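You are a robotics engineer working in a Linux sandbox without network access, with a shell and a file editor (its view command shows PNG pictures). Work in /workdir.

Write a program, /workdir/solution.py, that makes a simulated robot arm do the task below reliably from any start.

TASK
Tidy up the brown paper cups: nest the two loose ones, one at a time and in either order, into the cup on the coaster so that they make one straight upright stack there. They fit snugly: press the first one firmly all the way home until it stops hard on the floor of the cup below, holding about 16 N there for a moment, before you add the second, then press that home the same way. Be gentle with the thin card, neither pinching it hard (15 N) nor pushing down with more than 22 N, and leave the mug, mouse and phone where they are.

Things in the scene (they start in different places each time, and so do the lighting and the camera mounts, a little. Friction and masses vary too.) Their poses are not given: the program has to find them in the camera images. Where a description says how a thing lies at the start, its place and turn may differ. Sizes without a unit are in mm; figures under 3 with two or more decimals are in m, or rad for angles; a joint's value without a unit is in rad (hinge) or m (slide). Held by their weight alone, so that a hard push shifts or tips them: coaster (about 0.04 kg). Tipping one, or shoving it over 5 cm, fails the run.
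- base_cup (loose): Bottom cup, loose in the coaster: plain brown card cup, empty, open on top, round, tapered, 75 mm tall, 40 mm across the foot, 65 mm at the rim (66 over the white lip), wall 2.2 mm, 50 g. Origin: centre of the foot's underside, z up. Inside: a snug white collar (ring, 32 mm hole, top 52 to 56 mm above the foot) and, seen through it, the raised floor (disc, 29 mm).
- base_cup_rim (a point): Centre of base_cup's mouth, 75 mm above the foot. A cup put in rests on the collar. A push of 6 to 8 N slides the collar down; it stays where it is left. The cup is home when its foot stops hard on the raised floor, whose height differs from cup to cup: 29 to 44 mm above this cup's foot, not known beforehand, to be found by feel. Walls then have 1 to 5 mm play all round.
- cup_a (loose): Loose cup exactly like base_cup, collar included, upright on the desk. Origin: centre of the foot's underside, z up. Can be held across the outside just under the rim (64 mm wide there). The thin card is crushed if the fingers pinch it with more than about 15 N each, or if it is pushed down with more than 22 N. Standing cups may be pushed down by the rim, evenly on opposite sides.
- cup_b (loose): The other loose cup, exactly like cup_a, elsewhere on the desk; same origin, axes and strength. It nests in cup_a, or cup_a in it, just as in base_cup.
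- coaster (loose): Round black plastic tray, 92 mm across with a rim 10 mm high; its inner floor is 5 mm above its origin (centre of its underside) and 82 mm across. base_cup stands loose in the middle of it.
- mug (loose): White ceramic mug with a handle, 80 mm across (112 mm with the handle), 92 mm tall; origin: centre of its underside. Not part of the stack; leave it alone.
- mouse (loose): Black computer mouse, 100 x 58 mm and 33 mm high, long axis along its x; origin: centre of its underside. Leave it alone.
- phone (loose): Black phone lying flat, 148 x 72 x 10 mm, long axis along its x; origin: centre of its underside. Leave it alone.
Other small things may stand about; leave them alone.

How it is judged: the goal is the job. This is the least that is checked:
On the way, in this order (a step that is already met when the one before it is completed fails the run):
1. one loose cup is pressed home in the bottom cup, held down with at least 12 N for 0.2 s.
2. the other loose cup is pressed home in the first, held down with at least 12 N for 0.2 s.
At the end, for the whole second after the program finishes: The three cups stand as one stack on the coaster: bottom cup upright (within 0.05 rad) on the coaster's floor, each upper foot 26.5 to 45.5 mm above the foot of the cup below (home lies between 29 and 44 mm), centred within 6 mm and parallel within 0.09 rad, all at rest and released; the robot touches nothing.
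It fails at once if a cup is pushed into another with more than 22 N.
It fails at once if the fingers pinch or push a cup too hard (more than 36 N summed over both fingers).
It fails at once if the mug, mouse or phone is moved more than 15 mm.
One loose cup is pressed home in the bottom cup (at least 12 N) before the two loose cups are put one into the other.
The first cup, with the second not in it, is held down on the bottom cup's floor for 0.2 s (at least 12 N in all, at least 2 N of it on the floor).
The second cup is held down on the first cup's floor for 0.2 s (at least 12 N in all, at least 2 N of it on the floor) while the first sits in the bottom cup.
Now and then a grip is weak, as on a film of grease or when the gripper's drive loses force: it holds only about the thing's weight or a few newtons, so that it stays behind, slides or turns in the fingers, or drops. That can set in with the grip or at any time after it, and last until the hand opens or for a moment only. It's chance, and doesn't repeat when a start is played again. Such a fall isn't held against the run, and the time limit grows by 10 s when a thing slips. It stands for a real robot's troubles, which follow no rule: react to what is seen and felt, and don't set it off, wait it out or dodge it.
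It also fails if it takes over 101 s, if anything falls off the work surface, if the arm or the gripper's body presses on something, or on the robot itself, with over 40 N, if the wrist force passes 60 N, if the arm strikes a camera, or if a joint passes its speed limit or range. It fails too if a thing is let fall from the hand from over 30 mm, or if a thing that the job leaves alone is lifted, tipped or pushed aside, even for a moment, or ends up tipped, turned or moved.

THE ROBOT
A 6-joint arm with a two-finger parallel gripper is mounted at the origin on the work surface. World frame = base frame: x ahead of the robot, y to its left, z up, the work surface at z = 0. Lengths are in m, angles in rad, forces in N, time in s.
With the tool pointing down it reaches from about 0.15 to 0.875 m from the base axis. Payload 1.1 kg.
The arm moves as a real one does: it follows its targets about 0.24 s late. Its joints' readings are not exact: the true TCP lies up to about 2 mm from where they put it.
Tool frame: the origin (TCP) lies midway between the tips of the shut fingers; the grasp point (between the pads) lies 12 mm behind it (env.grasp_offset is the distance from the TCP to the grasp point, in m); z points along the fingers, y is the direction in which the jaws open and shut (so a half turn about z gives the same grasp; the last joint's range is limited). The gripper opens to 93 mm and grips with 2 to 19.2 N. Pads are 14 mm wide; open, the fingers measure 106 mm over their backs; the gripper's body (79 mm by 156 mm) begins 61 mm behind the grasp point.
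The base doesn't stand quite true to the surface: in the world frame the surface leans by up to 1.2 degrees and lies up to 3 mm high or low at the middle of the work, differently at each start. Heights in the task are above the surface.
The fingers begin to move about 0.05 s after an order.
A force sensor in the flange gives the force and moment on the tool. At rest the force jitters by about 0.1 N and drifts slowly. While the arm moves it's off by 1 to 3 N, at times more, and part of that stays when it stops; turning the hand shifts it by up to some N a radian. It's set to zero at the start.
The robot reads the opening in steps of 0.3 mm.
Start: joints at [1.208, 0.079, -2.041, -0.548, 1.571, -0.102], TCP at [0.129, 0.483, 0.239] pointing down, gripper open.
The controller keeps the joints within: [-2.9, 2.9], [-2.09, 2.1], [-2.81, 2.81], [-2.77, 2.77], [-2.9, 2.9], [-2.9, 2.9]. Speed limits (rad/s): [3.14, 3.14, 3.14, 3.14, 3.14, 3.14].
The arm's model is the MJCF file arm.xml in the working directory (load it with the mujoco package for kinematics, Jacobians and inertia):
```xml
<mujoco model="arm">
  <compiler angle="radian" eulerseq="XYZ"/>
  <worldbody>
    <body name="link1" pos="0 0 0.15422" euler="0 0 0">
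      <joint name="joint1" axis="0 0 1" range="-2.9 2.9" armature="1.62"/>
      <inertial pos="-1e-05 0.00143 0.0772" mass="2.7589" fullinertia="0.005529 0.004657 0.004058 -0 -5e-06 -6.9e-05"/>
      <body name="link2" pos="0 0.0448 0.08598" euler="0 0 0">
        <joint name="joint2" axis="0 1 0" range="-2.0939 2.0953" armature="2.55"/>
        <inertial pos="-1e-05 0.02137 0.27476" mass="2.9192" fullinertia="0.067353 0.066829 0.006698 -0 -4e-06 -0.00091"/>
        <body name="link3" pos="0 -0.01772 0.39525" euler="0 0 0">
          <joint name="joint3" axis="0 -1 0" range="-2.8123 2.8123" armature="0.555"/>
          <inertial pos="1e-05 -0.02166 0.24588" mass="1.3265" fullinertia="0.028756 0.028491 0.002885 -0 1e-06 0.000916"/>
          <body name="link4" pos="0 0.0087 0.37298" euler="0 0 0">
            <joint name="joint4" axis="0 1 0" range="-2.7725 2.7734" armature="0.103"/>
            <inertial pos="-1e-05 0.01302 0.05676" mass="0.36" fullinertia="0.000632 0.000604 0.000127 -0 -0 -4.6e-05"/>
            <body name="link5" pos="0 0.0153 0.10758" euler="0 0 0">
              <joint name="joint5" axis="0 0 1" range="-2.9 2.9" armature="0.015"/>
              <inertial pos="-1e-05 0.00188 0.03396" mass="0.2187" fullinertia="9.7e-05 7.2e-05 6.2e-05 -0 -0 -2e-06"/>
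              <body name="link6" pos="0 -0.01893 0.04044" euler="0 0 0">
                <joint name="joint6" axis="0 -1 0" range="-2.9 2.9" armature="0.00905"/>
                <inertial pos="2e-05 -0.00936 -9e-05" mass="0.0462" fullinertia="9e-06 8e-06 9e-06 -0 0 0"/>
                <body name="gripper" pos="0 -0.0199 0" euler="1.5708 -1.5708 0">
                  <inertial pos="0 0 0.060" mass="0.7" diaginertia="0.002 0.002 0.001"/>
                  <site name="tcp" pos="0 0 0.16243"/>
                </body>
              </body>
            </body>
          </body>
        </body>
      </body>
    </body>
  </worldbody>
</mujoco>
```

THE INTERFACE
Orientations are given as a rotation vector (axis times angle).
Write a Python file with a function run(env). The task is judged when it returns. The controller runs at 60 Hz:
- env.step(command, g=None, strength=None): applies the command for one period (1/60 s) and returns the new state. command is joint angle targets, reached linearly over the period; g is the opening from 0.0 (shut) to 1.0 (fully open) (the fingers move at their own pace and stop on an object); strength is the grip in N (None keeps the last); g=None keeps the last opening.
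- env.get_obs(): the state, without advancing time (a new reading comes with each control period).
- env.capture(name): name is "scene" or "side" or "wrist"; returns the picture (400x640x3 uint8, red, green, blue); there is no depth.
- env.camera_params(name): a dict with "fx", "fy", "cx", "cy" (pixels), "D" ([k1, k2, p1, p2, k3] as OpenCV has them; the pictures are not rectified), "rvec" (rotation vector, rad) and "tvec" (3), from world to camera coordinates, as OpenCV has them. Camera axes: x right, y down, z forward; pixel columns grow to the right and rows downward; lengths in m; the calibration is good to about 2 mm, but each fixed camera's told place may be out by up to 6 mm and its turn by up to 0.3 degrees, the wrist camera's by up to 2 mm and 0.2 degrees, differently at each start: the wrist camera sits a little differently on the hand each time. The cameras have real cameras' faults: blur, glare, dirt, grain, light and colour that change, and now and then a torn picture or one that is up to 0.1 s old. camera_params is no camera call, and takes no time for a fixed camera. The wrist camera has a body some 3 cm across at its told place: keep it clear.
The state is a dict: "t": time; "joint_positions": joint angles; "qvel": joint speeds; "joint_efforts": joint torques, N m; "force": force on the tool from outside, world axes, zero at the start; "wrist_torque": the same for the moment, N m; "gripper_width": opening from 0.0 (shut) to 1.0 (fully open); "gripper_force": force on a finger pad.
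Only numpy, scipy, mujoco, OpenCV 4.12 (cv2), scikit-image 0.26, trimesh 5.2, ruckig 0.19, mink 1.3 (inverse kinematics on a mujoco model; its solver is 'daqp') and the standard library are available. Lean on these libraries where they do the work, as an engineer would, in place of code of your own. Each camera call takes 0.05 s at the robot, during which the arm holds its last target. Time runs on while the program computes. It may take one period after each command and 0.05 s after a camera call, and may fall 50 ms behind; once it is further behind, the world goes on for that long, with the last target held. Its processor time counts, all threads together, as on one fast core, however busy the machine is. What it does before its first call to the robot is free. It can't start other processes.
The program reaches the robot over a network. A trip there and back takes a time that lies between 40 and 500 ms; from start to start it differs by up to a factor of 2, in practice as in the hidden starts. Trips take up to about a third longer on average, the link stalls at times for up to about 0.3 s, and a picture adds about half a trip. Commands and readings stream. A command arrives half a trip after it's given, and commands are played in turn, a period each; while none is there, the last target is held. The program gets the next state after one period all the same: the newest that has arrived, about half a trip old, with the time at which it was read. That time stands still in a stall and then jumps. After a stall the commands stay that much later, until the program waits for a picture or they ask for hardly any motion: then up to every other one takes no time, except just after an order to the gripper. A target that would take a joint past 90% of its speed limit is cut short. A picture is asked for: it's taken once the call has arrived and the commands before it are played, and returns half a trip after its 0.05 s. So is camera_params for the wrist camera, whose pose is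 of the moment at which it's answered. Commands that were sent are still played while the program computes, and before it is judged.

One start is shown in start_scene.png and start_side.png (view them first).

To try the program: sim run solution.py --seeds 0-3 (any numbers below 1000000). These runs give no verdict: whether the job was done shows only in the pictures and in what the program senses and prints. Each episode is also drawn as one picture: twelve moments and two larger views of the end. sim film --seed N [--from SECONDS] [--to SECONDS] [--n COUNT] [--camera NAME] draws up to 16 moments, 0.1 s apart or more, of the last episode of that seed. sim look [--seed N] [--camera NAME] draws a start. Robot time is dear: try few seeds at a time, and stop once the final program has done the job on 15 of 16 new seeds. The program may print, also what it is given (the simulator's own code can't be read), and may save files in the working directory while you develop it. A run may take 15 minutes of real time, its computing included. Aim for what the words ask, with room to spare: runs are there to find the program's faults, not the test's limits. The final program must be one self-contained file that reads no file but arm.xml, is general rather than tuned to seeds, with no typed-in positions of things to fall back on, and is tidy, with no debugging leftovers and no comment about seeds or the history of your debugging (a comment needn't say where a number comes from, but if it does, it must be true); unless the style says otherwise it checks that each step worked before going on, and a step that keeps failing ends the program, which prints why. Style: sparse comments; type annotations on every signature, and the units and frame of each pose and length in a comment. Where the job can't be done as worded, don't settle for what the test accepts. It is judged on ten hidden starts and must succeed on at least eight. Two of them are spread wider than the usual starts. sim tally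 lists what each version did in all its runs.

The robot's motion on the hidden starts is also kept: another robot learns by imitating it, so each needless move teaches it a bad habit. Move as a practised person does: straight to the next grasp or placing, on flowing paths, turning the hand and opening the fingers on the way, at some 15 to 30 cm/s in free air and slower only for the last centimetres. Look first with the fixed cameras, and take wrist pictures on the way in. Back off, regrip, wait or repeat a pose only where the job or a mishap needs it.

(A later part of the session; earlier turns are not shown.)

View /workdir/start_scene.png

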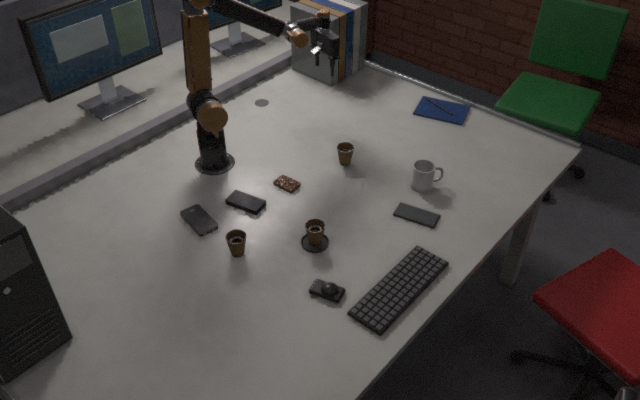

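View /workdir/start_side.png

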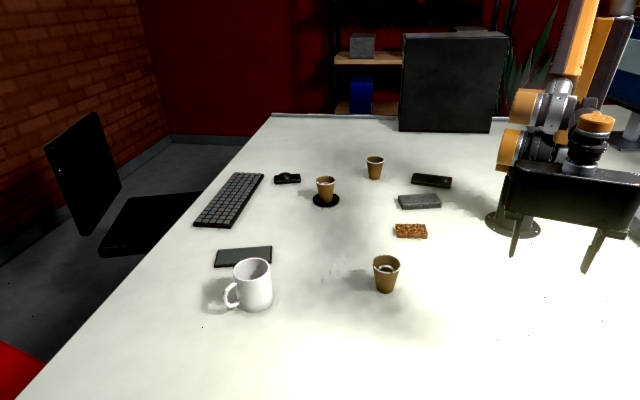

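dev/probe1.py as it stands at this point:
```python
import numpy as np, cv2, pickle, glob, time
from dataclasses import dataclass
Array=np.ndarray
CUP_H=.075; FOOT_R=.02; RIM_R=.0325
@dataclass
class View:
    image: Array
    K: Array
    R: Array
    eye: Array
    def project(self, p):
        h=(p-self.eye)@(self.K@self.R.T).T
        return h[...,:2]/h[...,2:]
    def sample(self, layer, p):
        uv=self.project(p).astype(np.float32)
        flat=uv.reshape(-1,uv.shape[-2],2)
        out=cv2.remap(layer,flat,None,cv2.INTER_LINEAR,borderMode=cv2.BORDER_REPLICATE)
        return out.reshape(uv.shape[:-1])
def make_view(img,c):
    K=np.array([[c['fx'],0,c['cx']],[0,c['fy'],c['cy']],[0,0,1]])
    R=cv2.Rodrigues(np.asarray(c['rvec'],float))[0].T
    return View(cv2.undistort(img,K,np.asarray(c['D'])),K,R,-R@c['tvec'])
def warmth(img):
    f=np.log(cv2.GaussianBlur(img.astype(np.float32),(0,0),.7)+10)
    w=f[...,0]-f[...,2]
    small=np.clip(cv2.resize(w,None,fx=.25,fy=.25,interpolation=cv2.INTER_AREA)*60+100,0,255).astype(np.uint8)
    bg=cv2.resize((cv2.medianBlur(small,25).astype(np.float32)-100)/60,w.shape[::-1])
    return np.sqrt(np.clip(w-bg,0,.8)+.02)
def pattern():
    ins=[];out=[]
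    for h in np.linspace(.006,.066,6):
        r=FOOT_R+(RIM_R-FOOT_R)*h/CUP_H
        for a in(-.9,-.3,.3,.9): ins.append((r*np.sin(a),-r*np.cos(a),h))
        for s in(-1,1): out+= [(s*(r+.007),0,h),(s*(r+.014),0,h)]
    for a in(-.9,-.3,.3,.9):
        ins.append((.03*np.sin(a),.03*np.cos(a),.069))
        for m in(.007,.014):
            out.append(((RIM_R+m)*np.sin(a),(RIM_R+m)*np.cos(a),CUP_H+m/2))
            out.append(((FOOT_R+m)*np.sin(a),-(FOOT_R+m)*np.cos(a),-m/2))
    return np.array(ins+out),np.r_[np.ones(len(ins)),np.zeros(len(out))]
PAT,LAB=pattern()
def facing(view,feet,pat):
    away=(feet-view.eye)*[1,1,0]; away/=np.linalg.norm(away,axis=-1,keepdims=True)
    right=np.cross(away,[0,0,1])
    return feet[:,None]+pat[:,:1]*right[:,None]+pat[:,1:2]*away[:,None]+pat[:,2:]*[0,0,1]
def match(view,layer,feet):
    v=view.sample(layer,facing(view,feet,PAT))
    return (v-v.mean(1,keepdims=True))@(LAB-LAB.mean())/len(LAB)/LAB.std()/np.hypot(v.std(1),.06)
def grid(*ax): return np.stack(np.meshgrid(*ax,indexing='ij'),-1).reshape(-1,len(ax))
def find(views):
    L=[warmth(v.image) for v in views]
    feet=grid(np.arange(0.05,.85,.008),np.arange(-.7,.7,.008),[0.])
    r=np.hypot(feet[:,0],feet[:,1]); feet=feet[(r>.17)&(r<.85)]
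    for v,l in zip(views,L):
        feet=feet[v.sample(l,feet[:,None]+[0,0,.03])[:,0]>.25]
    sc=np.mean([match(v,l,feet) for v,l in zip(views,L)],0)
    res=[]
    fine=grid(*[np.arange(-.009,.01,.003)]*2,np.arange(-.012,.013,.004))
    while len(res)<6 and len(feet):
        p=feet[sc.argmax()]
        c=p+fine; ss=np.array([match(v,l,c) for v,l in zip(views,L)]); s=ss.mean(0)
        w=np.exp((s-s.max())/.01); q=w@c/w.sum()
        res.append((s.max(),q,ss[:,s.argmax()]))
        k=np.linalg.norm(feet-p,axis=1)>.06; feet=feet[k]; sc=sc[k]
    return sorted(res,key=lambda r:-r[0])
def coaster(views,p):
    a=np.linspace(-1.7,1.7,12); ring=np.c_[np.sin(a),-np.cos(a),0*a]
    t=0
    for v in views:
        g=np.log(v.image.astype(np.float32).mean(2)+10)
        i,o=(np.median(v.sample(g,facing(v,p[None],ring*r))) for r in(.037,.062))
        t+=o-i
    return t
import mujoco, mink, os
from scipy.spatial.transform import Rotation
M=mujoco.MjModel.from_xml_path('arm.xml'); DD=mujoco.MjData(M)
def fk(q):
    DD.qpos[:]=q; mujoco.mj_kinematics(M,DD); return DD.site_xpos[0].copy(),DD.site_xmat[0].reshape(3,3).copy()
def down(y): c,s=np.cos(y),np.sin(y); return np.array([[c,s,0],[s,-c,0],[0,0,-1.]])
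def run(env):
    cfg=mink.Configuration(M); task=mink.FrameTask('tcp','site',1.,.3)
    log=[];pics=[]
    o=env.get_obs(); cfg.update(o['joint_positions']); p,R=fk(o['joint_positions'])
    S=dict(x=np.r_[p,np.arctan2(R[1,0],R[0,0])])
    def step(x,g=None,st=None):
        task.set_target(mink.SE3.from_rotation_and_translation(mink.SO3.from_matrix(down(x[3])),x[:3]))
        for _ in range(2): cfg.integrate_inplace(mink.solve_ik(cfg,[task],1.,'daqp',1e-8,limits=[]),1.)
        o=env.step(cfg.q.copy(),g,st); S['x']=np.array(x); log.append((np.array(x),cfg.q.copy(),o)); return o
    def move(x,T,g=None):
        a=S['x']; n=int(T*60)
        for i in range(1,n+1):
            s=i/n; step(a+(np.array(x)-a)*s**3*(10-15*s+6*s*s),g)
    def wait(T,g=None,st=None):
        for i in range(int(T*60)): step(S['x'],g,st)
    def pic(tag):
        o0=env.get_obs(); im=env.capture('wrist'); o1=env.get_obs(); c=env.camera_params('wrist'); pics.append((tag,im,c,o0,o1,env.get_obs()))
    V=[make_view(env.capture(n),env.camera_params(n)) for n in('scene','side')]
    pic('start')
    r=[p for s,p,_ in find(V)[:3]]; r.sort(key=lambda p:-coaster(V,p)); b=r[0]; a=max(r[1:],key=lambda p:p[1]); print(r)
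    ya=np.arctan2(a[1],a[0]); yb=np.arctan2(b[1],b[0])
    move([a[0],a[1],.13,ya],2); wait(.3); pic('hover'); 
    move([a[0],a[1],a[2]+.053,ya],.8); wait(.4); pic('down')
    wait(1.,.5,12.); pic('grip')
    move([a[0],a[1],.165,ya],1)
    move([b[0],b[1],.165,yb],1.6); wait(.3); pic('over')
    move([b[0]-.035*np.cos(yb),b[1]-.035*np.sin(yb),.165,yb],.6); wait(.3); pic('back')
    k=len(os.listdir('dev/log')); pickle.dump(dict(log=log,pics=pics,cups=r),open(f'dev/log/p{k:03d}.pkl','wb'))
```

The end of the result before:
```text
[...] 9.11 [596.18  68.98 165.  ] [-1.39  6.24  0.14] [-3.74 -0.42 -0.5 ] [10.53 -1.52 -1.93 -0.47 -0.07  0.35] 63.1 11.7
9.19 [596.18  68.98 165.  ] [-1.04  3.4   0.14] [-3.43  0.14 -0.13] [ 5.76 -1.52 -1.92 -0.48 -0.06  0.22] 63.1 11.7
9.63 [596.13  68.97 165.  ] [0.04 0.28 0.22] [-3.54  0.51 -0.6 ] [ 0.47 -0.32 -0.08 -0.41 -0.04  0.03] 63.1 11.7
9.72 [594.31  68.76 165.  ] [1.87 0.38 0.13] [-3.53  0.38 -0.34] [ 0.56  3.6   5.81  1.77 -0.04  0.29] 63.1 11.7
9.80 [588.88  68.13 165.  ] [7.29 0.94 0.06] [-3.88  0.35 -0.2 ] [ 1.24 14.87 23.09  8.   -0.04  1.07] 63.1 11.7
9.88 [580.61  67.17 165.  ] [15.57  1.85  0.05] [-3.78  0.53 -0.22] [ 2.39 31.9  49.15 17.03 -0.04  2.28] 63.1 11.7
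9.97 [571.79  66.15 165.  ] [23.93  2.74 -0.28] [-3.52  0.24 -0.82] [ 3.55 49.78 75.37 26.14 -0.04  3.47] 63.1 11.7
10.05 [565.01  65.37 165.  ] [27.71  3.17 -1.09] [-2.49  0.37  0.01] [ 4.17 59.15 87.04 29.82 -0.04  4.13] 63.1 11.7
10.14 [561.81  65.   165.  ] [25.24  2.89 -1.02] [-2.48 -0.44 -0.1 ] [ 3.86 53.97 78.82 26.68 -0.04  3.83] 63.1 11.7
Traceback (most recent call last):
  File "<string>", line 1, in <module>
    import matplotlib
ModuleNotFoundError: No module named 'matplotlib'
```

```bash
cd /workdir; cat > dev/z.py <<'E'
import pickle,glob,cv2,numpy as np
rows=[]
for f in sorted(glob.glob('dev/log/p*.pkl')):
    d=pickle.load(open(f,'rb')); a=d['pics'][1][1][120:300,230:420]; b=d['pics'][4][1][90:400,190:440]
    a=cv2.resize(a,(625,592),interpolation=cv2.INTER_CUBIC); b=cv2.resize(b,(625,775),interpolation=cv2.INTER_CUBIC)
    rows.append(np.vstack([a,b])[...,::-1])
cv2.imwrite('dev/w.png',np.hstack(rows))
E
python dev/z.py
```

View /workdir/dev/w.png

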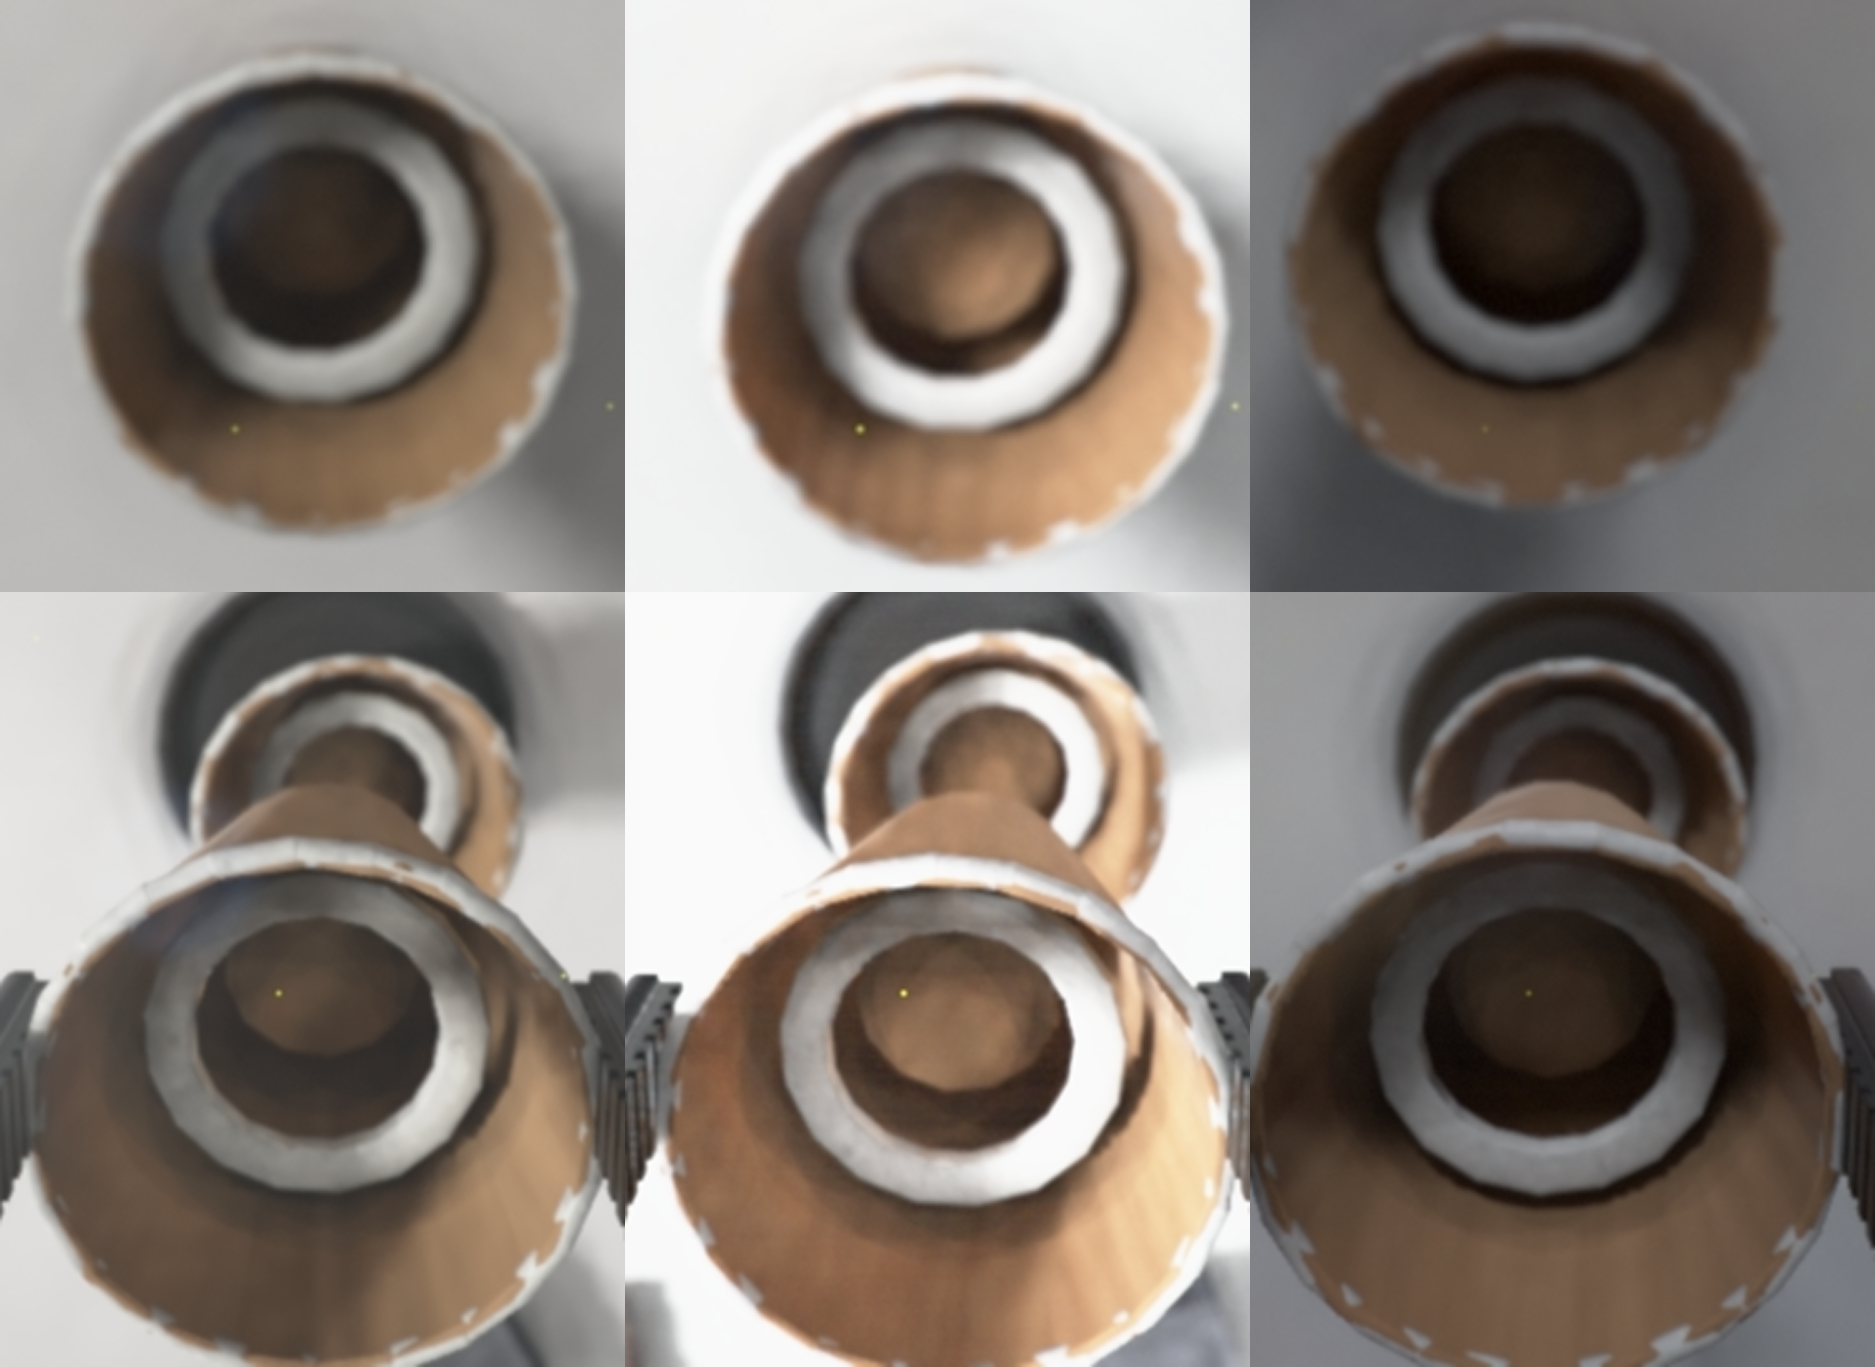

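```bash
cd /workdir; cat > dev/col.py <<'E'
import sys; sys.path.insert(0,'dev')
from probe1 import *
from scipy.optimize import least_squares
RI,RO=.016,.023
def circle(n):
    a=np.arange(n)*2*np.pi/n; return np.c_[np.cos(a),np.sin(a),0*a]
def collar(view,guess,reach=.018,rise=.012,RI=RI,RO=RO):
    blue=cv2.GaussianBlur(view.image[...,2].astype(np.float32),(0,0),1.)
    lb=np.log(blue+8)
    c=guess+grid(*[np.arange(-reach,reach+1e-6,.002)]*2,np.arange(-rise,rise+1e-6,.006))
    u=circle(20)
    i,m,o=(view.sample(lb,c[:,None]+r*u) for r in(RI-.0025,(RI+RO)/2,RO+.0025))
    s=np.clip(np.minimum(m-i,m-o),-.2,.4).mean(1)
    p=c[s.argmax()]
    u=circle(64)
    for w in(.003,.0015):
        off=np.linspace(-w,w,31); pts=[];rad=[]
        for r,sg in((RI,1),(RO,-1)):
            prof=view.sample(blue,p+u[:,None]*(r+off)[:,None])
            g=sg*(prof[:,4:]-prof[:,:-4]); k=g.argmax(1); top=g.max(1)
            wt=np.clip(g-.6*top[:,None],0,None)+1e-9
            e=wt@off[2:-2]/wt.sum(1)
            ok=(k>0)&(k<g.shape[1]-1)&(top>.03*prof.mean(1)+.3)
            pts.append((p+u*(r+e)[:,None])[ok]); rad.append(np.full(ok.sum(),r))
        ray=np.vstack(pts)-view.eye; rad=np.concatenate(rad)
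        def res(x):
            hit=view.eye+ray*((x[2]-view.eye[2])/ray[:,2:])
            return np.linalg.norm(hit-x,axis=1)-rad
        sol=least_squares(res,p,loss='cauchy',f_scale=.0003,x_scale=.001); p=sol.x
    f=sol.fun; inl=abs(f)<.0006
    return p,s.max(),inl.sum()/128,np.median(f[rad==RI])*1e3,np.median(f[rad==RO])*1e3
if __name__=='__main__':
  np.set_printoptions(precision=2,suppress=True,linewidth=160)
  for f in sorted(glob.glob('dev/log/p*.pkl')):
    d=pickle.load(open(f,'rb')); b=d['cups'][0]; a=max(d['cups'][1:],key=lambda p:p[1]); print(f)
    for tag,im,c,o0,o1,o2 in d['pics'][1:]:
        v=make_view(im,c); p,R=fk(o2['joint_positions']); t=time.process_time()
        g=(a if tag in('hover','down','grip') else b)+[0,0,.054]
        r=collar(v,g); print(' ',tag,(r[0]-g)*1e3,np.array(r[1:]),'%.3f'%(time.process_time()-t))
        if tag in('grip','over','back'):
            r=collar(v,p); print('        held',R.T@(r[0]-p)*1e3,np.array(r[1:]))
E
OMP_NUM_THREADS=1 python dev/col.py
```

```text
dev/log/p000.pkl
  hover [ -3.01  -6.92 -14.05] [ 0.4   1.    0.08 -0.03] 0.024
  down [ -3.59  -5.97 -10.83] [ 0.3   0.9   0.03 -0.04] 0.020
  grip [ -4.92  -3.71 -10.11] [ 0.31  0.87  0.02 -0.06] 0.019
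        held [-6.18  0.69  9.18] [ 0.33  0.86  0.03 -0.05]
  over [-5.59 -6.42 -7.  ] [ 0.24  0.6   0.07 -0.05] 0.019
        held [-5.81  0.73  8.04] [ 0.36  0.81  0.08 -0.13]
  back [-5.62 -4.67 -3.9 ] [ 0.4  1.   0.1 -0.1] 0.021
        held [-5.82  0.76  8.05] [ 0.36  0.8   0.09 -0.15]
dev/log/p001.pkl
  hover [ -0.78 -10.47 -13.25] [ 0.4   0.98  0.01 -0.04] 0.022
  down [ -1.29  -9.95 -10.39] [ 0.33  0.81 -0.05 -0.01] 0.023
  grip [ -4.61  -7.28 -10.06] [ 0.36  0.81 -0.07  0.08] 0.023
        held [-8.37  2.04  9.06] [ 0.34  0.82 -0.07  0.05]
  over [  1.58 -11.06  -2.31] [ 0.29  0.63 -0.05  0.03] 0.018
        held [-7.88  2.11  8.56] [ 0.35  0.73  0.01 -0.07]
  back [ 1.22 -9.38 -3.83] [ 0.4   1.   -0.14  0.07] 0.018
        held [-7.92  2.14  8.58] [ 0.36  0.74 -0.   -0.1 ]
dev/log/p002.pkl
  hover [-2.89 -1.15 -8.75] [ 0.4   0.98  0.03 -0.05] 0.019
  down [-3.56 -0.08 -5.72] [0.39 0.75 0.01 0.02] 0.031
  grip [-3.42  0.19 -4.38] [ 0.39  0.82  0.05 -0.17] 0.024
        held [-3.13 -1.64  3.66] [ 0.39  0.85  0.05 -0.14]
  over [13.49 -2.46 16.9 ] [ 0.2   0.2  -0.05  0.01] 0.020
        held [-2.53 -1.69  3.01] [ 0.39  0.77  0.07 -0.28]
  back [-3.21 -1.54 -7.15] [0.4  1.   0.03 0.  ] 0.022
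        held [-3.82 -1.79  4.53] [ 0.39  0.76  0.37 -0.07]
```

```bash
cd /workdir; python - <<'E'
s=open('dev/probe1.py').read(); c=open('dev/col.py').read()
c=c[c.index('from scipy'):c.index("if __name__")].replace('RI,RO=.016,.023','RI,RO=.0153,.0219')
head=s[:s.index("    ya=np.arctan2")]
body='''    ya=np.arctan2(a[1],a[0]); yb=np.arctan2(b[1],b[0])
    def look(g): return collar(make_view(*pics[-1][1:3]),g)
    move([a[0],a[1],.21,ya],1.6); wait(.7); pic('high'); 
    move([a[0],a[1],.12,ya],.6); wait(.7); pic('hover'); ca=look(a+[0,0,.054])[0]
    move([*ca,ya],.6); wait(.7); pic('down')
    wait(.5,.5,12.)
    move([a[0],a[1],.165,ya],.8)
    move([b[0]-.015*np.cos(yb),b[1]-.015*np.sin(yb),.165,yb],1.4); wait(.6); pic('over')
    p,R=fk(pics[-1][-1]['joint_positions']); h=look(p); cb=look(b+[0,0,.059]); print(h,cb)
    t=cb[0]+[0,0,.054]-(h[0]-p)
    move([t[0],t[1],t[2]+.006,yb],.9); wait(.5)
    def press(v,zmin,F):
        f0=np.mean([l[2]['force'][2] for l in log[-8:]])
        while S['x'][2]>zmin:
            o=step(S['x']-[0,0,v/60,0])
            if o['force'][2]-f0>F: break
        wait(1.5)
    press(.004,t[2]-.034,11); pic('pressed')
    wait(.4,.85); x=S['x'].copy(); move(x+[0,0,.03,0],.6); wait(.6,.6); pic('rim')
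    press(.004,x[2]+.005,5)
    move(S['x']+[0,0,.02,0],.4)
    k=len(os.listdir('dev/log')); pickle.dump(dict(log=log,pics=pics,cups=r,t=t),open(f'dev/log/q{k:03d}.pkl','wb'))
'''
open('dev/probe2.py','w').write(head+body+c)
E
sim run dev/probe2.py --seeds 3-4
cat > dev/an2.py <<'E'
import sys; sys.path.insert(0,'dev')
from probe2 import *
np.set_printoptions(precision=2,suppress=True,linewidth=160)
for f in sorted(glob.glob('dev/log/q*.pkl')):
    d=pickle.load(open(f,'rb')); b=d['cups'][0]; a=max(d['cups'][1:],key=lambda p:p[1]); print(f,d['t']*1e3)
    for tag,im,c,o0,o1,o2 in d['pics'][1:]:
        v=make_view(im,c); p,R=fk(o2['joint_positions'])
        g=a+[0,0,.054] if tag in('hover','down','high') else p-[0,0,.03*(tag=='rim')]
        r=collar(v,g); print(' ',tag,'%.2f'%o0['t'],r[0]*1e3,(r[0]-g)*1e3,np.array(r[1:]))
    t0=d['pics'][4][3]['t']+1.5
    for x,q,o in [l for l in d['log'] if l[2]['t']>t0][::10]:
        p,R=fk(o['joint_positions']); print('%.2f cmd %.2f z %.2f'%(o['t'],x[2]*1e3,p[2]*1e3),(p-x[:3])*1e3,o['force'],'%.1f %.1f'%(o['gripper_width']*93,o['gripper_force']))
E
python dev/an2.py
```

```text
seed 3: ran (29.12 s, 0.06 s of it while the program computed)
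  peaks (forces smoothed over 0.04 s; joint_speed as a share of its limit): {'wrist_N': 18.26, 'joint_speed': 0.28}
  printed:
    [array([ 0.45190148,  0.00943671, -0.00734114]), array([ 0.49910433, -0.24534784, -0.00531188]), array([ 0.40760669,  0.32362488, -0.00817921])]
    (array([0.43754398, 0.00912055, 0.16518336]), np.float32(0.4), np.float64(0.9140625), np.float64(0.05217886483030801), np.float64(-0.01890216023770451)) (array([0.44845872, 0.02096701, 0.05555553]), np.float32(0.32022744), np.float64(0.7734375), np.float64(-0.09338996270882166), np.float64(0.056242770649861384))
seed 4: ran (29.31 s, 0.07 s of it while the program computed)
  peaks (forces smoothed over 0.04 s; joint_speed as a share of its limit): {'wrist_N': 15.89, 'joint_speed': 0.27}
  printed:
    [array([ 0.54019496, -0.02810686,  0.00371099]), array([ 0.42911533, -0.19899062,  0.00399469]), array([0.56197844, 0.36974774, 0.00221715])]
    (array([ 0.52610585, -0.02705132,  0.16552077]), np.float32(0.4), np.float64(0.9609375), np.float64(0.05912721708808445), np.float64(-0.05152573950470418)) (array([ 0.54458938, -0.02957715,  0.06169716]), np.float32(0.33811677), np.float64(0.8046875), np.float64(-0.15713842801582006), np.float64(0.17553562135499967))
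seed 3 drawn, picture: /workdir/pics/film_21_3.png
seed 4 drawn, picture: /workdir/pics/film_21_4.png
2 run
dev/log/q003.pkl [447.77  21.09 109.42]
  high 3.16 [406.3  329.19  53.39] [-1.3   5.57  7.57] [ 0.4   1.   -0.07  0.08]
  hover 4.88 [406.39 329.59  52.92] [-1.22  5.96  7.1 ] [ 0.4   1.   -0.1   0.06]
  down 6.54 [406.61 329.85  52.61] [-1.    6.23  6.79] [ 0.4   0.87  0.   -0.  ]
  over 10.24 [437.54   9.12 165.18] [ 0.69 -0.12  0.13] [ 0.4   0.91  0.05 -0.02]
  pressed 20.77 [451.35  20.95  91.65] [-0.11  0.02  1.01] [ 0.4   0.96  0.02 -0.  ]
  rim 22.81 [448.52  20.48  91.18] [ 0.78 -0.7   4.62] [ 0.4   1.    0.04 -0.01]
11.77 cmd 115.42 z 122.50 [-1.79 -1.81  7.07] [-0.05 -1.7  -0.78] 62.2 12.4
11.93 cmd 115.42 z 117.48 [-0.59 -0.53  2.05] [ 0.34 -1.11 -0.69] 62.2 12.4
12.09 cmd 115.29 z 116.19 [-0.04 -0.16  0.89] [ 0.16 -1.35 -0.61] 62.2 12.4
12.28 cmd 114.62 z 115.75 [ 0.06 -0.06  1.12] [ 0.16 -1.31 -0.58] 62.2 12.4
12.43 cmd 113.96 z 115.41 [ 0.05 -0.02  1.45] [ 0.07 -1.35 -0.65] 62.2 12.4
12.61 cmd 113.29 z 114.81 [ 0.02 -0.    1.52] [ 0.11 -1.12 -0.76] 62.2 12.4
12.75 cmd 112.62 z 114.25 [0.01 0.   1.63] [ 0.07 -1.67 -0.62] 62.2 12.4
12.94 cmd 111.96 z 113.49 [0.   0.   1.53] [ 0.25 -1.16 -0.59] 62.2 12.4
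13.11 cmd 111.29 z 112.82 [0.   0.01 1.53] [-0.01 -1.39 -0.7 ] 62.2 12.4
13.28 cmd 110.62 z 112.17 [0.   0.   1.55] [-0.29 -1.67 -0.61] 62.2 12.4
13.41 cmd 109.96 z 111.65 [0.  0.  1.7] [ 0.11 -1.45 -0.74] 62.2 12.4
13.61 cmd 109.29 z 110.86 [0.   0.   1.57] [ 0.12 -1.14 -0.96] 62.2 12.4
13.76 cmd 108.62 z 110.26 [0.   0.   1.63] [-0.01 -1.21 -0.45] 62.2 12.4
13.93 cmd 107.96 z 110.06 [ 0.45 -0.01  2.1 ] [-0.09 -0.93  2.07] 62.2 12.4
14.07 cmd 107.29 z 109.96 [ 0.9  -0.01  2.67] [-0.97 -0.68  5.44] 62.2 12.4
14.27 cmd 106.62 z 109.49 [ 1.21 -0.03  2.86] [-1.04 -0.44  5.81] 62.2 12.4
14.43 cmd 105.96 z 108.99 [ 1.41 -0.03  3.03] [-0.6  -0.63  5.82] 62.2 12.4
14.60 cmd 105.29 z 108.24 [ 1.35 -0.03  2.95] [-1.17 -0.69  5.77] 62.2 12.4
14.77 cmd 104.62 z 107.57 [ 1.35 -0.03  2.95] [-1.3  -0.66  5.68] 62.2 12.4
14.93 cmd 103.96 z 106.90 [ 1.35 -0.03  2.94] [-1.06 -0.74  5.9 ] 62.2 12.4
14.93 cmd 103.29 z 106.90 [ 1.35 -0.03  3.61] [-1.06 -0.74  5.9 ] 62.2 12.4
15.27 cmd 102.62 z 105.69 [ 1.32 -0.03  3.06] [-0.92 -0.87  6.  ] 62.2 12.4
15.44 cmd 101.96 z 105.36 [ 1.35 -0.03  3.41] [-0.94 -1.11  5.79] 62.2 12.4
15.61 cmd 101.29 z 104.81 [ 1.34 -0.03  3.52] [-0.86 -0.63  5.88] 62.2 12.4
15.76 cmd 100.62 z 104.24 [ 1.34 -0.03  3.61] [-0.31 -0.87  5.91] 62.2 12.4
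15.94 cmd 99.96 z 103.51 [ 1.34 -0.03  3.55] [-0.43 -0.89  5.98] 62.2 12.4
16.10 cmd 99.29 z 102.87 [ 1.33 -0.03  3.58] [-0.45 -0.76  5.77] 62.2 12.4
16.25 cmd 98.62 z 102.27 [ 1.33 -0.03  3.65] [-0.61 -0.86  6.23] 62.2 12.4
16.42 cmd 97.96 z 101.60 [ 1.33 -0.03  3.64] [-1.01 -0.9   6.25] 62.2 12.4
16.61 cmd 97.29 z 100.83 [ 1.33 -0.03  3.54] [-0.73 -0.58  5.99] 62.2 12.4
16.77 cmd 96.62 z 100.16 [ 1.33 -0.02  3.53] [-0.8  -0.87  5.81] 62.2 12.4
16.94 cmd 95.96 z 99.49 [ 1.33 -0.02  3.53] [-1.18 -0.26  5.95] 62.2 12.4
17.07 cmd 95.29 z 98.99 [ 1.33 -0.02  3.7 ] [-0.9  -0.48  6.01] 62.2 12.4
17.24 cmd 94.62 z 98.28 [ 1.33 -0.02  3.66] [-0.63 -0.64  5.98] 62.2 12.4
17.43 cmd 93.96 z 97.51 [ 1.32 -0.02  3.55] [-0.85 -0.52  6.15] 62.2 12.4
17.60 cmd 93.29 z 96.84 [ 1.32 -0.02  3.55] [-0.56 -0.38  6.08] 62.2 12.4
17.77 cmd 92.62 z 96.17 [ 1.32 -0.02  3.55] [-0.4  -0.34  6.1 ] 62.2 12.4
17.92 cmd 91.96 z 95.57 [ 1.32 -0.02  3.61] [-0.48 -0.28  6.02] 62.2 12.4
18.11 cmd 91.29 z 94.80 [ 1.32 -0.02  3.51] [-0.83 -0.83  6.  ] 62.2 12.4
18.27 cmd 90.62 z 94.13 [ 1.32 -0.02  3.5 ] [-0.4  -0.75  6.25] 62.2 12.4
18.43 cmd 89.96 z 93.53 [ 1.32 -0.02  3.57] [-0.44 -0.88  6.13] 62.2 12.4
18.61 cmd 89.29 z 92.79 [ 1.32 -0.02  3.5 ] [-0.33 -0.77  6.04] 62.2 12.4
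18.77 cmd 88.62 z 92.15 [ 1.31 -0.02  3.53] [-0.59 -0.45  6.08] 62.2 12.4
18.93 cmd 87.96 z 91.48 [ 1.31 -0.02  3.53] [-0.53 -0.76  5.99] 62.2 12.4
19.08 cmd 87.29 z 90.94 [ 1.38 -0.01  3.65] [-0.69 -0.69  7.  ] 62.2 12.4
19.27 cmd 86.62 z 90.88 [ 2.01 -0.03  4.26] [-1.43 -0.45 10.33] 62.2 12.4
19.43 cmd 86.62 z 90.85 [2.49 0.01 4.22] [-1.93 -0.99 12.95] 62.2 12.4
19.61 cmd 86.62 z 90.79 [ 3.07 -0.02  4.17] [-2.3  -0.9  15.72] 62.2 12.3
19.74 cmd 86.62 z 90.75 [ 3.45 -0.04  4.13] [-2.16 -0.75 17.65] 62.2 12.3
19.93 cmd 86.62 z 90.65 [ 3.62 -0.14  4.02] [-2.24 -1.26 18.1 ] 62.2 12.2
20.10 cmd 86.62 z 90.64 [ 3.67 -0.15  4.02] [-2.21 -1.31 18.04] 62.2 12.2
20.27 cmd 86.62 z 90.64 [ 3.69 -0.15  4.02] [-2.56 -1.33 18.06] 62.2 12.2
20.42 cmd 86.62 z 90.64 [ 3.69 -0.15  4.02] [-2.3  -1.29 17.93] 62.2 12.2
20.60 cmd 86.62 z 90.64 [ 3.69 -0.15  4.02] [-2.41 -1.33 18.16] 62.2 12.2
20.77 cmd 86.62 z 90.64 [ 3.69 -0.15  4.02] [-2.6  -1.1  17.99] 62.2 12.2
21.36 cmd 86.62 z 90.64 [ 3.69 -0.15  4.02] [-2.37 -1.12 18.19] 62.2 12.2
21.52 cmd 86.62 z 86.45 [-0.29  0.07 -0.18] [ 0.63 -0.9  -0.17] 77.0 0.0
21.70 cmd 87.69 z 86.07 [-0.43  0.08 -1.62] [ 0.4  -1.26 -0.06] 78.9 0.0
21.88 cmd 98.53 z 86.07 [ -0.43   0.08 -12.46] [ 0.4  -1.27 -0.09] 78.9 0.0
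22.03 cmd 112.58 z 86.41 [ -1.44   0.15 -26.17] [ 0.39 -1.09 -0.77] 78.9 0.0
22.18 cmd 116.62 z 94.44 [ -1.27   0.14 -22.18] [-0.02 -1.6  -0.68] 78.9 0.0
22.38 cmd 116.62 z 109.12 [ 0.1   0.05 -7.51] [-0.09 -0.74 -0.43] 78.9 0.0
22.53 cmd 116.62 z 114.55 [ 0.11  0.05 -2.07] [ 0.5  -1.63 -0.61] 58.1 0.0
22.71 cmd 116.62 z 115.89 [-0.11  0.09 -0.73] [ 0.13 -1.29 -0.46] 55.9 0.0
23.29 cmd 116.36 z 116.59 [-0.02  0.1   0.23] [ 0.31 -1.11 -0.68] 55.9 0.0
23.47 cmd 115.69 z 116.61 [-0.01  0.1   0.92] [ 0.38 -1.1  -0.77] 55.9 0.0
23.60 cmd 115.02 z 116.61 [-0.01  0.1   1.58] [ 0.48 -1.27 -0.74] 55.9 0.0
23.78 cmd 114.36 z 116.90 [0.39 0.07 2.54] [ 0.11 -1.12 -0.66] 55.9 0.0
23.95 cmd 113.69 z 116.18 [0.59 0.06 2.49] [ 0.01 -0.97 -0.16] 55.9 0.0
24.13 cmd 113.02 z 115.17 [0.65 0.05 2.15] [ 0.11 -1.06 -0.35] 55.9 0.0
24.30 cmd 112.36 z 114.11 [0.25 0.01 1.75] [-0.12 -1.   -0.08] 55.9 0.0
24.48 cmd 111.69 z 113.27 [ 0.1  -0.06  1.58] [ 0.1  -1.13 -0.25] 55.9 0.0
24.64 cmd 111.02 z 112.56 [ 0.04 -0.05  1.53] [ 0.2  -1.33  0.01] 55.9 0.0
24.80 cmd 110.36 z 111.91 [ 0.02 -0.05  1.55] [ 0.12 -1.3  -0.17] 55.9 0.0
24.93 cmd 109.69 z 111.37 [ 0.01 -0.05  1.67] [ 0.21 -1.2  -0.21] 55.9 0.0
25.13 cmd 109.02 z 110.56 [ 0.01 -0.05  1.54] [ 0.2  -0.89 -0.14] 55.9 0.0
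25.30 cmd 108.36 z 109.89 [ 0.01 -0.05  1.54] [ 0.13 -0.96  0.  ] 55.9 0.0
25.47 cmd 107.69 z 109.23 [ 0.01 -0.05  1.54] [ 0.38 -0.99  0.08] 55.9 0.0
25.63 cmd 107.02 z 108.84 [ 0.29 -0.09  1.82] [ 0.1  -1.63  1.52] 55.9 0.8
25.81 cmd 106.42 z 108.68 [ 0.79 -0.14  2.26] [-0.37 -1.5   4.88] 55.9 2.3
25.98 cmd 106.42 z 108.59 [ 1.31 -0.18  2.17] [-0.87 -1.84  7.5 ] 55.9 3.7
26.13 cmd 106.42 z 108.56 [ 1.7  -0.2   2.13] [-1.22 -1.38  9.49] 55.9 4.5
26.31 cmd 106.42 z 108.55 [ 1.85 -0.21  2.12] [-1.28 -1.69  9.71] 55.9 4.8
26.47 cmd 106.42 z 108.55 [ 1.89 -0.22  2.12] [-1.35 -1.38 10.02] 55.9 4.8
26.62 cmd 106.42 z 108.55 [ 1.9  -0.22  2.12] [-1.49 -1.62  9.69] 55.9 4.8
26.81 cmd 106.42 z 108.55 [ 1.9  -0.22  2.12] [-1.27 -1.43  9.98] 55.9 4.8
26.98 cmd 106.42 z 108.55 [ 1.9  -0.22  2.12] [-1.39 -1.6  10.14] 55.9 4.8
27.11 cmd 106.42 z 108.55 [ 1.91 -0.22  2.12] [-1.37 -1.55  9.87] 55.9 4.8
27.30 cmd 106.44 z 108.55 [ 1.9  -0.22  2.11] [-1.52 -1.58  9.82] 55.9 4.8
27.46 cmd 114.87 z 108.55 [ 1.91 -0.22 -6.32] [-1.41 -1.56  9.74] 55.9 4.8
27.64 cmd 126.10 z 108.51 [  1.51  -0.2  -17.59] [-1.1  -1.73  9.42] 55.9 4.6
dev/log/q004.pkl [543.71 -29.71 115.17]
  high 3.14 [569.16 367.13  55.26] [ 7.18 -2.62 -0.96] [ 0.4  1.  -0.2  0.1]
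  hover 4.81 [569.25 367.85  55.17] [ 7.27 -1.9  -1.04] [ 0.4   1.   -0.1   0.07]
  down 6.47 [569.69 368.15  54.76] [ 7.71 -1.6  -1.46] [ 0.4   0.95 -0.06  0.02]
  over 10.14 [526.11 -27.05 165.52] [0.88 0.13 0.53] [ 0.4   0.96  0.06 -0.05]
  pressed 21.88 [547.11 -30.03  93.  ] [0.12 0.22 1.34] [0.4  0.9  0.04 0.01]
  rim 23.83 [544.55 -29.3   92.55] [0.86 0.4  5.38] [ 0.4   0.97 -0.    0.03]
11.66 cmd 121.17 z 123.66 [-1.41 -0.18  2.49] [ 0.8   3.6  -0.59] 63.7 12.0
11.84 cmd 121.17 z 121.96 [-0.27 -0.35  0.8 ] [ 0.53  3.13 -0.18] 63.7 12.0
12.02 cmd 120.70 z 121.53 [-0.03 -0.38  0.83] [ 0.57  3.19 -0.07] 63.7 12.0
12.18 cmd 120.04 z 121.31 [ 0.02 -0.14  1.27] [ 0.65  3.14 -0.13] 63.7 12.0
12.30 cmd 119.37 z 121.06 [ 0.09 -0.06  1.69] [ 0.47  3.11 -0.33] 63.7 12.0
12.52 cmd 118.70 z 120.43 [ 0.28 -0.04  1.73] [ 0.51  3.32 -0.35] 63.7 12.0
12.68 cmd 118.04 z 120.06 [ 0.42 -0.06  2.03] [ 0.6   3.47 -0.2 ] 63.7 12.0
12.83 cmd 117.37 z 119.63 [ 0.59 -0.09  2.26] [ 0.67  3.12 -0.31] 63.7 12.0
13.02 cmd 116.70 z 118.64 [ 0.27 -0.04  1.94] [0.33 3.49 0.02] 63.7 12.0
13.18 cmd 116.04 z 117.89 [ 0.12 -0.02  1.86] [ 0.45  3.17 -0.34] 63.7 12.0
13.35 cmd 115.37 z 117.14 [ 0.05 -0.01  1.77] [0.32 3.32 0.16] 63.7 12.0
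13.52 cmd 114.70 z 116.94 [ 0.4  -0.07  2.24] [0.26 3.19 2.1 ] 63.7 12.0
13.67 cmd 114.04 z 116.86 [ 0.78 -0.14  2.82] [-0.14  3.37  4.77] 63.7 12.0
13.83 cmd 113.37 z 116.63 [ 1.11 -0.19  3.26] [-0.24  3.43  6.3 ] 63.7 12.0
14.01 cmd 112.70 z 116.10 [ 1.3  -0.22  3.39] [-0.28  3.41  6.47] 63.7 12.0
14.18 cmd 112.04 z 115.54 [ 1.44 -0.24  3.5 ] [-0.03  3.24  6.3 ] 63.7 12.0
14.35 cmd 111.37 z 114.77 [ 1.36 -0.23  3.4 ] [-0.32  3.23  6.25] 63.7 12.0
14.52 cmd 110.70 z 114.10 [ 1.36 -0.23  3.39] [-0.35  3.21  6.47] 63.7 12.0
14.68 cmd 110.04 z 113.42 [ 1.36 -0.23  3.39] [-0.25  3.38  6.29] 63.7 12.0
14.84 cmd 109.37 z 112.79 [ 1.35 -0.23  3.42] [-0.26  3.17  6.52] 63.7 12.0
15.02 cmd 108.70 z 112.08 [ 1.35 -0.23  3.38] [-0.39  2.75  6.18] 63.7 12.0
15.18 cmd 108.04 z 111.41 [ 1.35 -0.23  3.38] [-0.5   2.64  6.14] 63.7 12.0
15.35 cmd 107.37 z 110.74 [ 1.35 -0.23  3.37] [-0.2   2.5   6.18] 63.7 12.0
15.51 cmd 106.70 z 110.10 [ 1.34 -0.23  3.4 ] [-0.37  2.86  6.08] 63.7 12.0
15.68 cmd 106.04 z 109.40 [ 1.34 -0.23  3.36] [-0.32  2.79  6.51] 63.7 12.0
15.85 cmd 105.37 z 108.72 [ 1.34 -0.23  3.35] [-0.47  2.89  6.65] 63.7 12.0
15.98 cmd 104.70 z 108.19 [ 1.34 -0.23  3.48] [-0.51  2.91  6.32] 63.7 12.0
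16.18 cmd 104.04 z 107.38 [ 1.33 -0.23  3.34] [-0.78  3.08  6.35] 63.7 12.0
16.35 cmd 103.37 z 106.71 [ 1.33 -0.23  3.34] [-0.85  2.64  6.1 ] 63.7 12.0
16.51 cmd 102.70 z 106.07 [ 1.33 -0.23  3.37] [-0.74  2.95  6.36] 63.7 12.0
16.68 cmd 102.04 z 105.37 [ 1.32 -0.23  3.33] [-0.3   2.98  6.47] 63.7 12.0
16.84 cmd 101.37 z 104.73 [ 1.32 -0.23  3.36] [-0.72  2.92  6.26] 63.7 12.0
17.00 cmd 100.70 z 104.09 [ 1.32 -0.23  3.39] [-0.79  2.99  6.34] 63.7 12.0
17.18 cmd 100.04 z 103.35 [ 1.31 -0.23  3.32] [-0.87  3.1   6.35] 63.7 12.0
17.35 cmd 99.37 z 102.68 [ 1.31 -0.23  3.31] [-0.64  3.05  6.52] 63.7 12.0
17.51 cmd 98.70 z 102.04 [ 1.31 -0.23  3.34] [-0.36  3.08  6.52] 63.7 12.0
17.69 cmd 98.04 z 101.30 [ 1.31 -0.23  3.27] [-0.19  3.09  6.25] 63.7 12.0
17.82 cmd 97.37 z 100.76 [ 1.3  -0.23  3.39] [-0.34  3.07  6.55] 63.7 12.0
18.02 cmd 96.70 z 99.99 [ 1.3  -0.23  3.29] [-0.32  3.22  6.28] 63.7 12.0
18.18 cmd 96.04 z 99.32 [ 1.3  -0.23  3.29] [-0.55  2.66  6.45] 63.7 12.0
18.34 cmd 95.37 z 98.68 [ 1.29 -0.23  3.31] [-0.21  2.63  6.26] 63.7 12.0
18.52 cmd 94.70 z 97.98 [ 1.29 -0.23  3.27] [-0.49  2.52  6.24] 63.7 12.0
18.68 cmd 94.04 z 97.30 [ 1.29 -0.23  3.27] [-0.69  2.73  6.18] 63.7 12.0
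18.82 cmd 93.37 z 96.73 [ 1.28 -0.24  3.36] [-0.55  2.62  5.98] 63.7 12.0
19.02 cmd 92.70 z 95.96 [ 1.28 -0.23  3.26] [-0.63  2.71  6.27] 63.7 12.0
19.18 cmd 92.04 z 95.29 [ 1.27 -0.24  3.25] [-0.73  2.85  6.18] 63.7 12.0
19.34 cmd 91.37 z 94.65 [ 1.27 -0.23  3.28] [-0.56  2.88  6.31] 63.7 12.0
19.48 cmd 90.70 z 94.08 [ 1.27 -0.24  3.38] [-0.55  2.76  6.36] 63.7 12.0
19.68 cmd 90.04 z 93.31 [ 1.26 -0.23  3.27] [-0.49  3.04  6.41] 63.7 12.0
19.83 cmd 89.37 z 92.67 [ 1.26 -0.23  3.3 ] [-0.75  2.97  6.57] 63.7 12.0
20.01 cmd 88.70 z 91.99 [ 1.28 -0.23  3.28] [-0.47  3.09  6.38] 63.7 12.0
20.18 cmd 88.04 z 91.77 [ 1.65 -0.32  3.74] [-0.99  2.98  8.87] 63.7 11.6
20.35 cmd 87.37 z 91.74 [ 2.08 -0.38  4.37] [-1.44  2.96 10.78] 63.7 11.5
20.51 cmd 87.24 z 91.71 [ 2.5  -0.44  4.47] [-1.49  3.23 12.73] 63.7 11.4
20.67 cmd 87.24 z 91.67 [ 2.91 -0.5   4.44] [-1.74  3.28 14.69] 63.7 11.4
20.84 cmd 87.24 z 91.66 [ 3.18 -0.53  4.42] [-1.86  3.2  15.78] 63.7 11.4
21.01 cmd 87.24 z 91.65 [ 3.25 -0.54  4.42] [-2.05  3.3  15.83] 63.7 11.4
21.18 cmd 87.24 z 91.65 [ 3.27 -0.54  4.42] [-2.12  3.43 16.15] 63.7 11.4
21.35 cmd 87.24 z 91.65 [ 3.28 -0.54  4.42] [-2.11  3.15 16.01] 63.7 11.4
21.52 cmd 87.24 z 91.65 [ 3.28 -0.55  4.42] [-2.15  3.21 16.14] 63.7 11.4
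21.68 cmd 87.24 z 91.65 [ 3.28 -0.55  4.42] [-2.24  3.44 16.2 ] 63.7 11.4
21.85 cmd 87.24 z 91.65 [ 3.28 -0.55  4.42] [-2.31  3.31 16.15] 63.7 11.4
22.38 cmd 87.24 z 91.65 [ 3.28 -0.55  4.42] [-2.26  3.11 16.34] 63.7 11.4
22.53 cmd 87.24 z 86.87 [-0.39  0.04 -0.36] [ 0.75  3.36 -0.11] 77.3 0.0
22.71 cmd 87.58 z 86.40 [-0.53  0.06 -1.19] [0.73 2.96 0.32] 78.9 0.0
22.87 cmd 96.19 z 86.40 [-0.53  0.06 -9.79] [0.51 3.26 0.44] 78.9 0.0
23.01 cmd 110.94 z 86.13 [ -0.93   0.12 -24.81] [0.64 3.21 0.15] 78.9 0.0
23.20 cmd 117.19 z 93.30 [ -1.48   0.23 -23.89] [ 0.36  3.62 -0.53] 78.9 0.0
23.38 cmd 117.24 z 107.50 [-0.09  0.02 -9.73] [ 0.47  2.89 -0.39] 78.9 0.0
23.54 cmd 117.24 z 114.69 [ 0.12 -0.01 -2.55] [ 0.43  3.23 -0.55] 59.6 0.0
23.71 cmd 117.24 z 116.34 [-0.1   0.02 -0.9 ] [ 0.18  2.88 -0.48] 55.9 0.0
24.27 cmd 117.10 z 117.18 [-0.02  0.01  0.08] [ 0.17  2.95 -0.45] 55.9 0.0
24.43 cmd 116.44 z 117.21 [-0.01  0.01  0.78] [ 0.25  3.01 -0.44] 55.9 0.0
24.58 cmd 115.77 z 117.21 [-0.01  0.01  1.44] [-0.05  3.08 -0.26] 55.9 0.0
24.76 cmd 115.10 z 117.42 [ 0.27 -0.03  2.32] [ 0.54  3.23 -0.22] 55.9 0.0
24.92 cmd 114.44 z 117.12 [ 0.53 -0.07  2.68] [ 0.08  3.12 -0.54] 55.9 0.0
25.09 cmd 113.77 z 115.99 [ 0.62 -0.09  2.22] [ 0.35  3.04 -0.01] 55.9 0.0
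25.23 cmd 113.10 z 115.10 [ 0.43 -0.06  2.  ] [0.45 3.34 0.17] 55.9 0.0
25.43 cmd 112.44 z 114.04 [ 0.15 -0.02  1.6 ] [ 0.11  3.13 -0.07] 55.9 0.0
25.57 cmd 111.77 z 113.37 [ 0.07 -0.    1.6 ] [0.39 2.93 0.12] 55.9 0.0
25.76 cmd 111.10 z 112.90 [ 0.27 -0.07  1.8 ] [0.22 2.68 1.65] 55.9 0.7
25.91 cmd 110.44 z 112.72 [ 0.57 -0.16  2.28] [-0.09  2.69  3.6 ] 55.9 1.6
26.09 cmd 110.24 z 112.59 [ 1.03 -0.22  2.36] [-0.54  2.85  6.7 ] 55.9 3.2
26.23 cmd 110.24 z 112.56 [ 1.35 -0.26  2.32] [-0.87  2.96  8.16] 55.9 3.9
26.42 cmd 110.24 z 112.54 [ 1.6  -0.3   2.31] [-1.03  2.93  8.91] 55.9 4.4
26.59 cmd 110.24 z 112.54 [ 1.66 -0.3   2.3 ] [-1.04  3.09  8.97] 55.9 4.4
26.74 cmd 110.24 z 112.54 [ 1.68 -0.31  2.3 ] [-1.02  3.08  8.89] 55.9 4.5
26.91 cmd 110.24 z 112.54 [ 1.68 -0.31  2.3 ] [-1.23  3.15  8.96] 55.9 4.5
27.08 cmd 110.24 z 112.54 [ 1.68 -0.31  2.3 ] [-1.03  3.16  8.96] 55.9 4.5
27.26 cmd 110.24 z 112.54 [ 1.68 -0.31  2.3 ] [-1.11  3.25  9.1 ] 55.9 4.5
27.39 cmd 110.24 z 112.54 [ 1.68 -0.31  2.3 ] [-1.09  3.09  9.07] 55.9 4.5
27.58 cmd 113.28 z 112.54 [ 1.68 -0.31 -0.74] [-1.06  3.19  9.19] 55.9 4.5
27.76 cmd 127.19 z 112.54 [  1.68  -0.31 -14.65] [-1.27  2.97  8.93] 55.9 4.5
```

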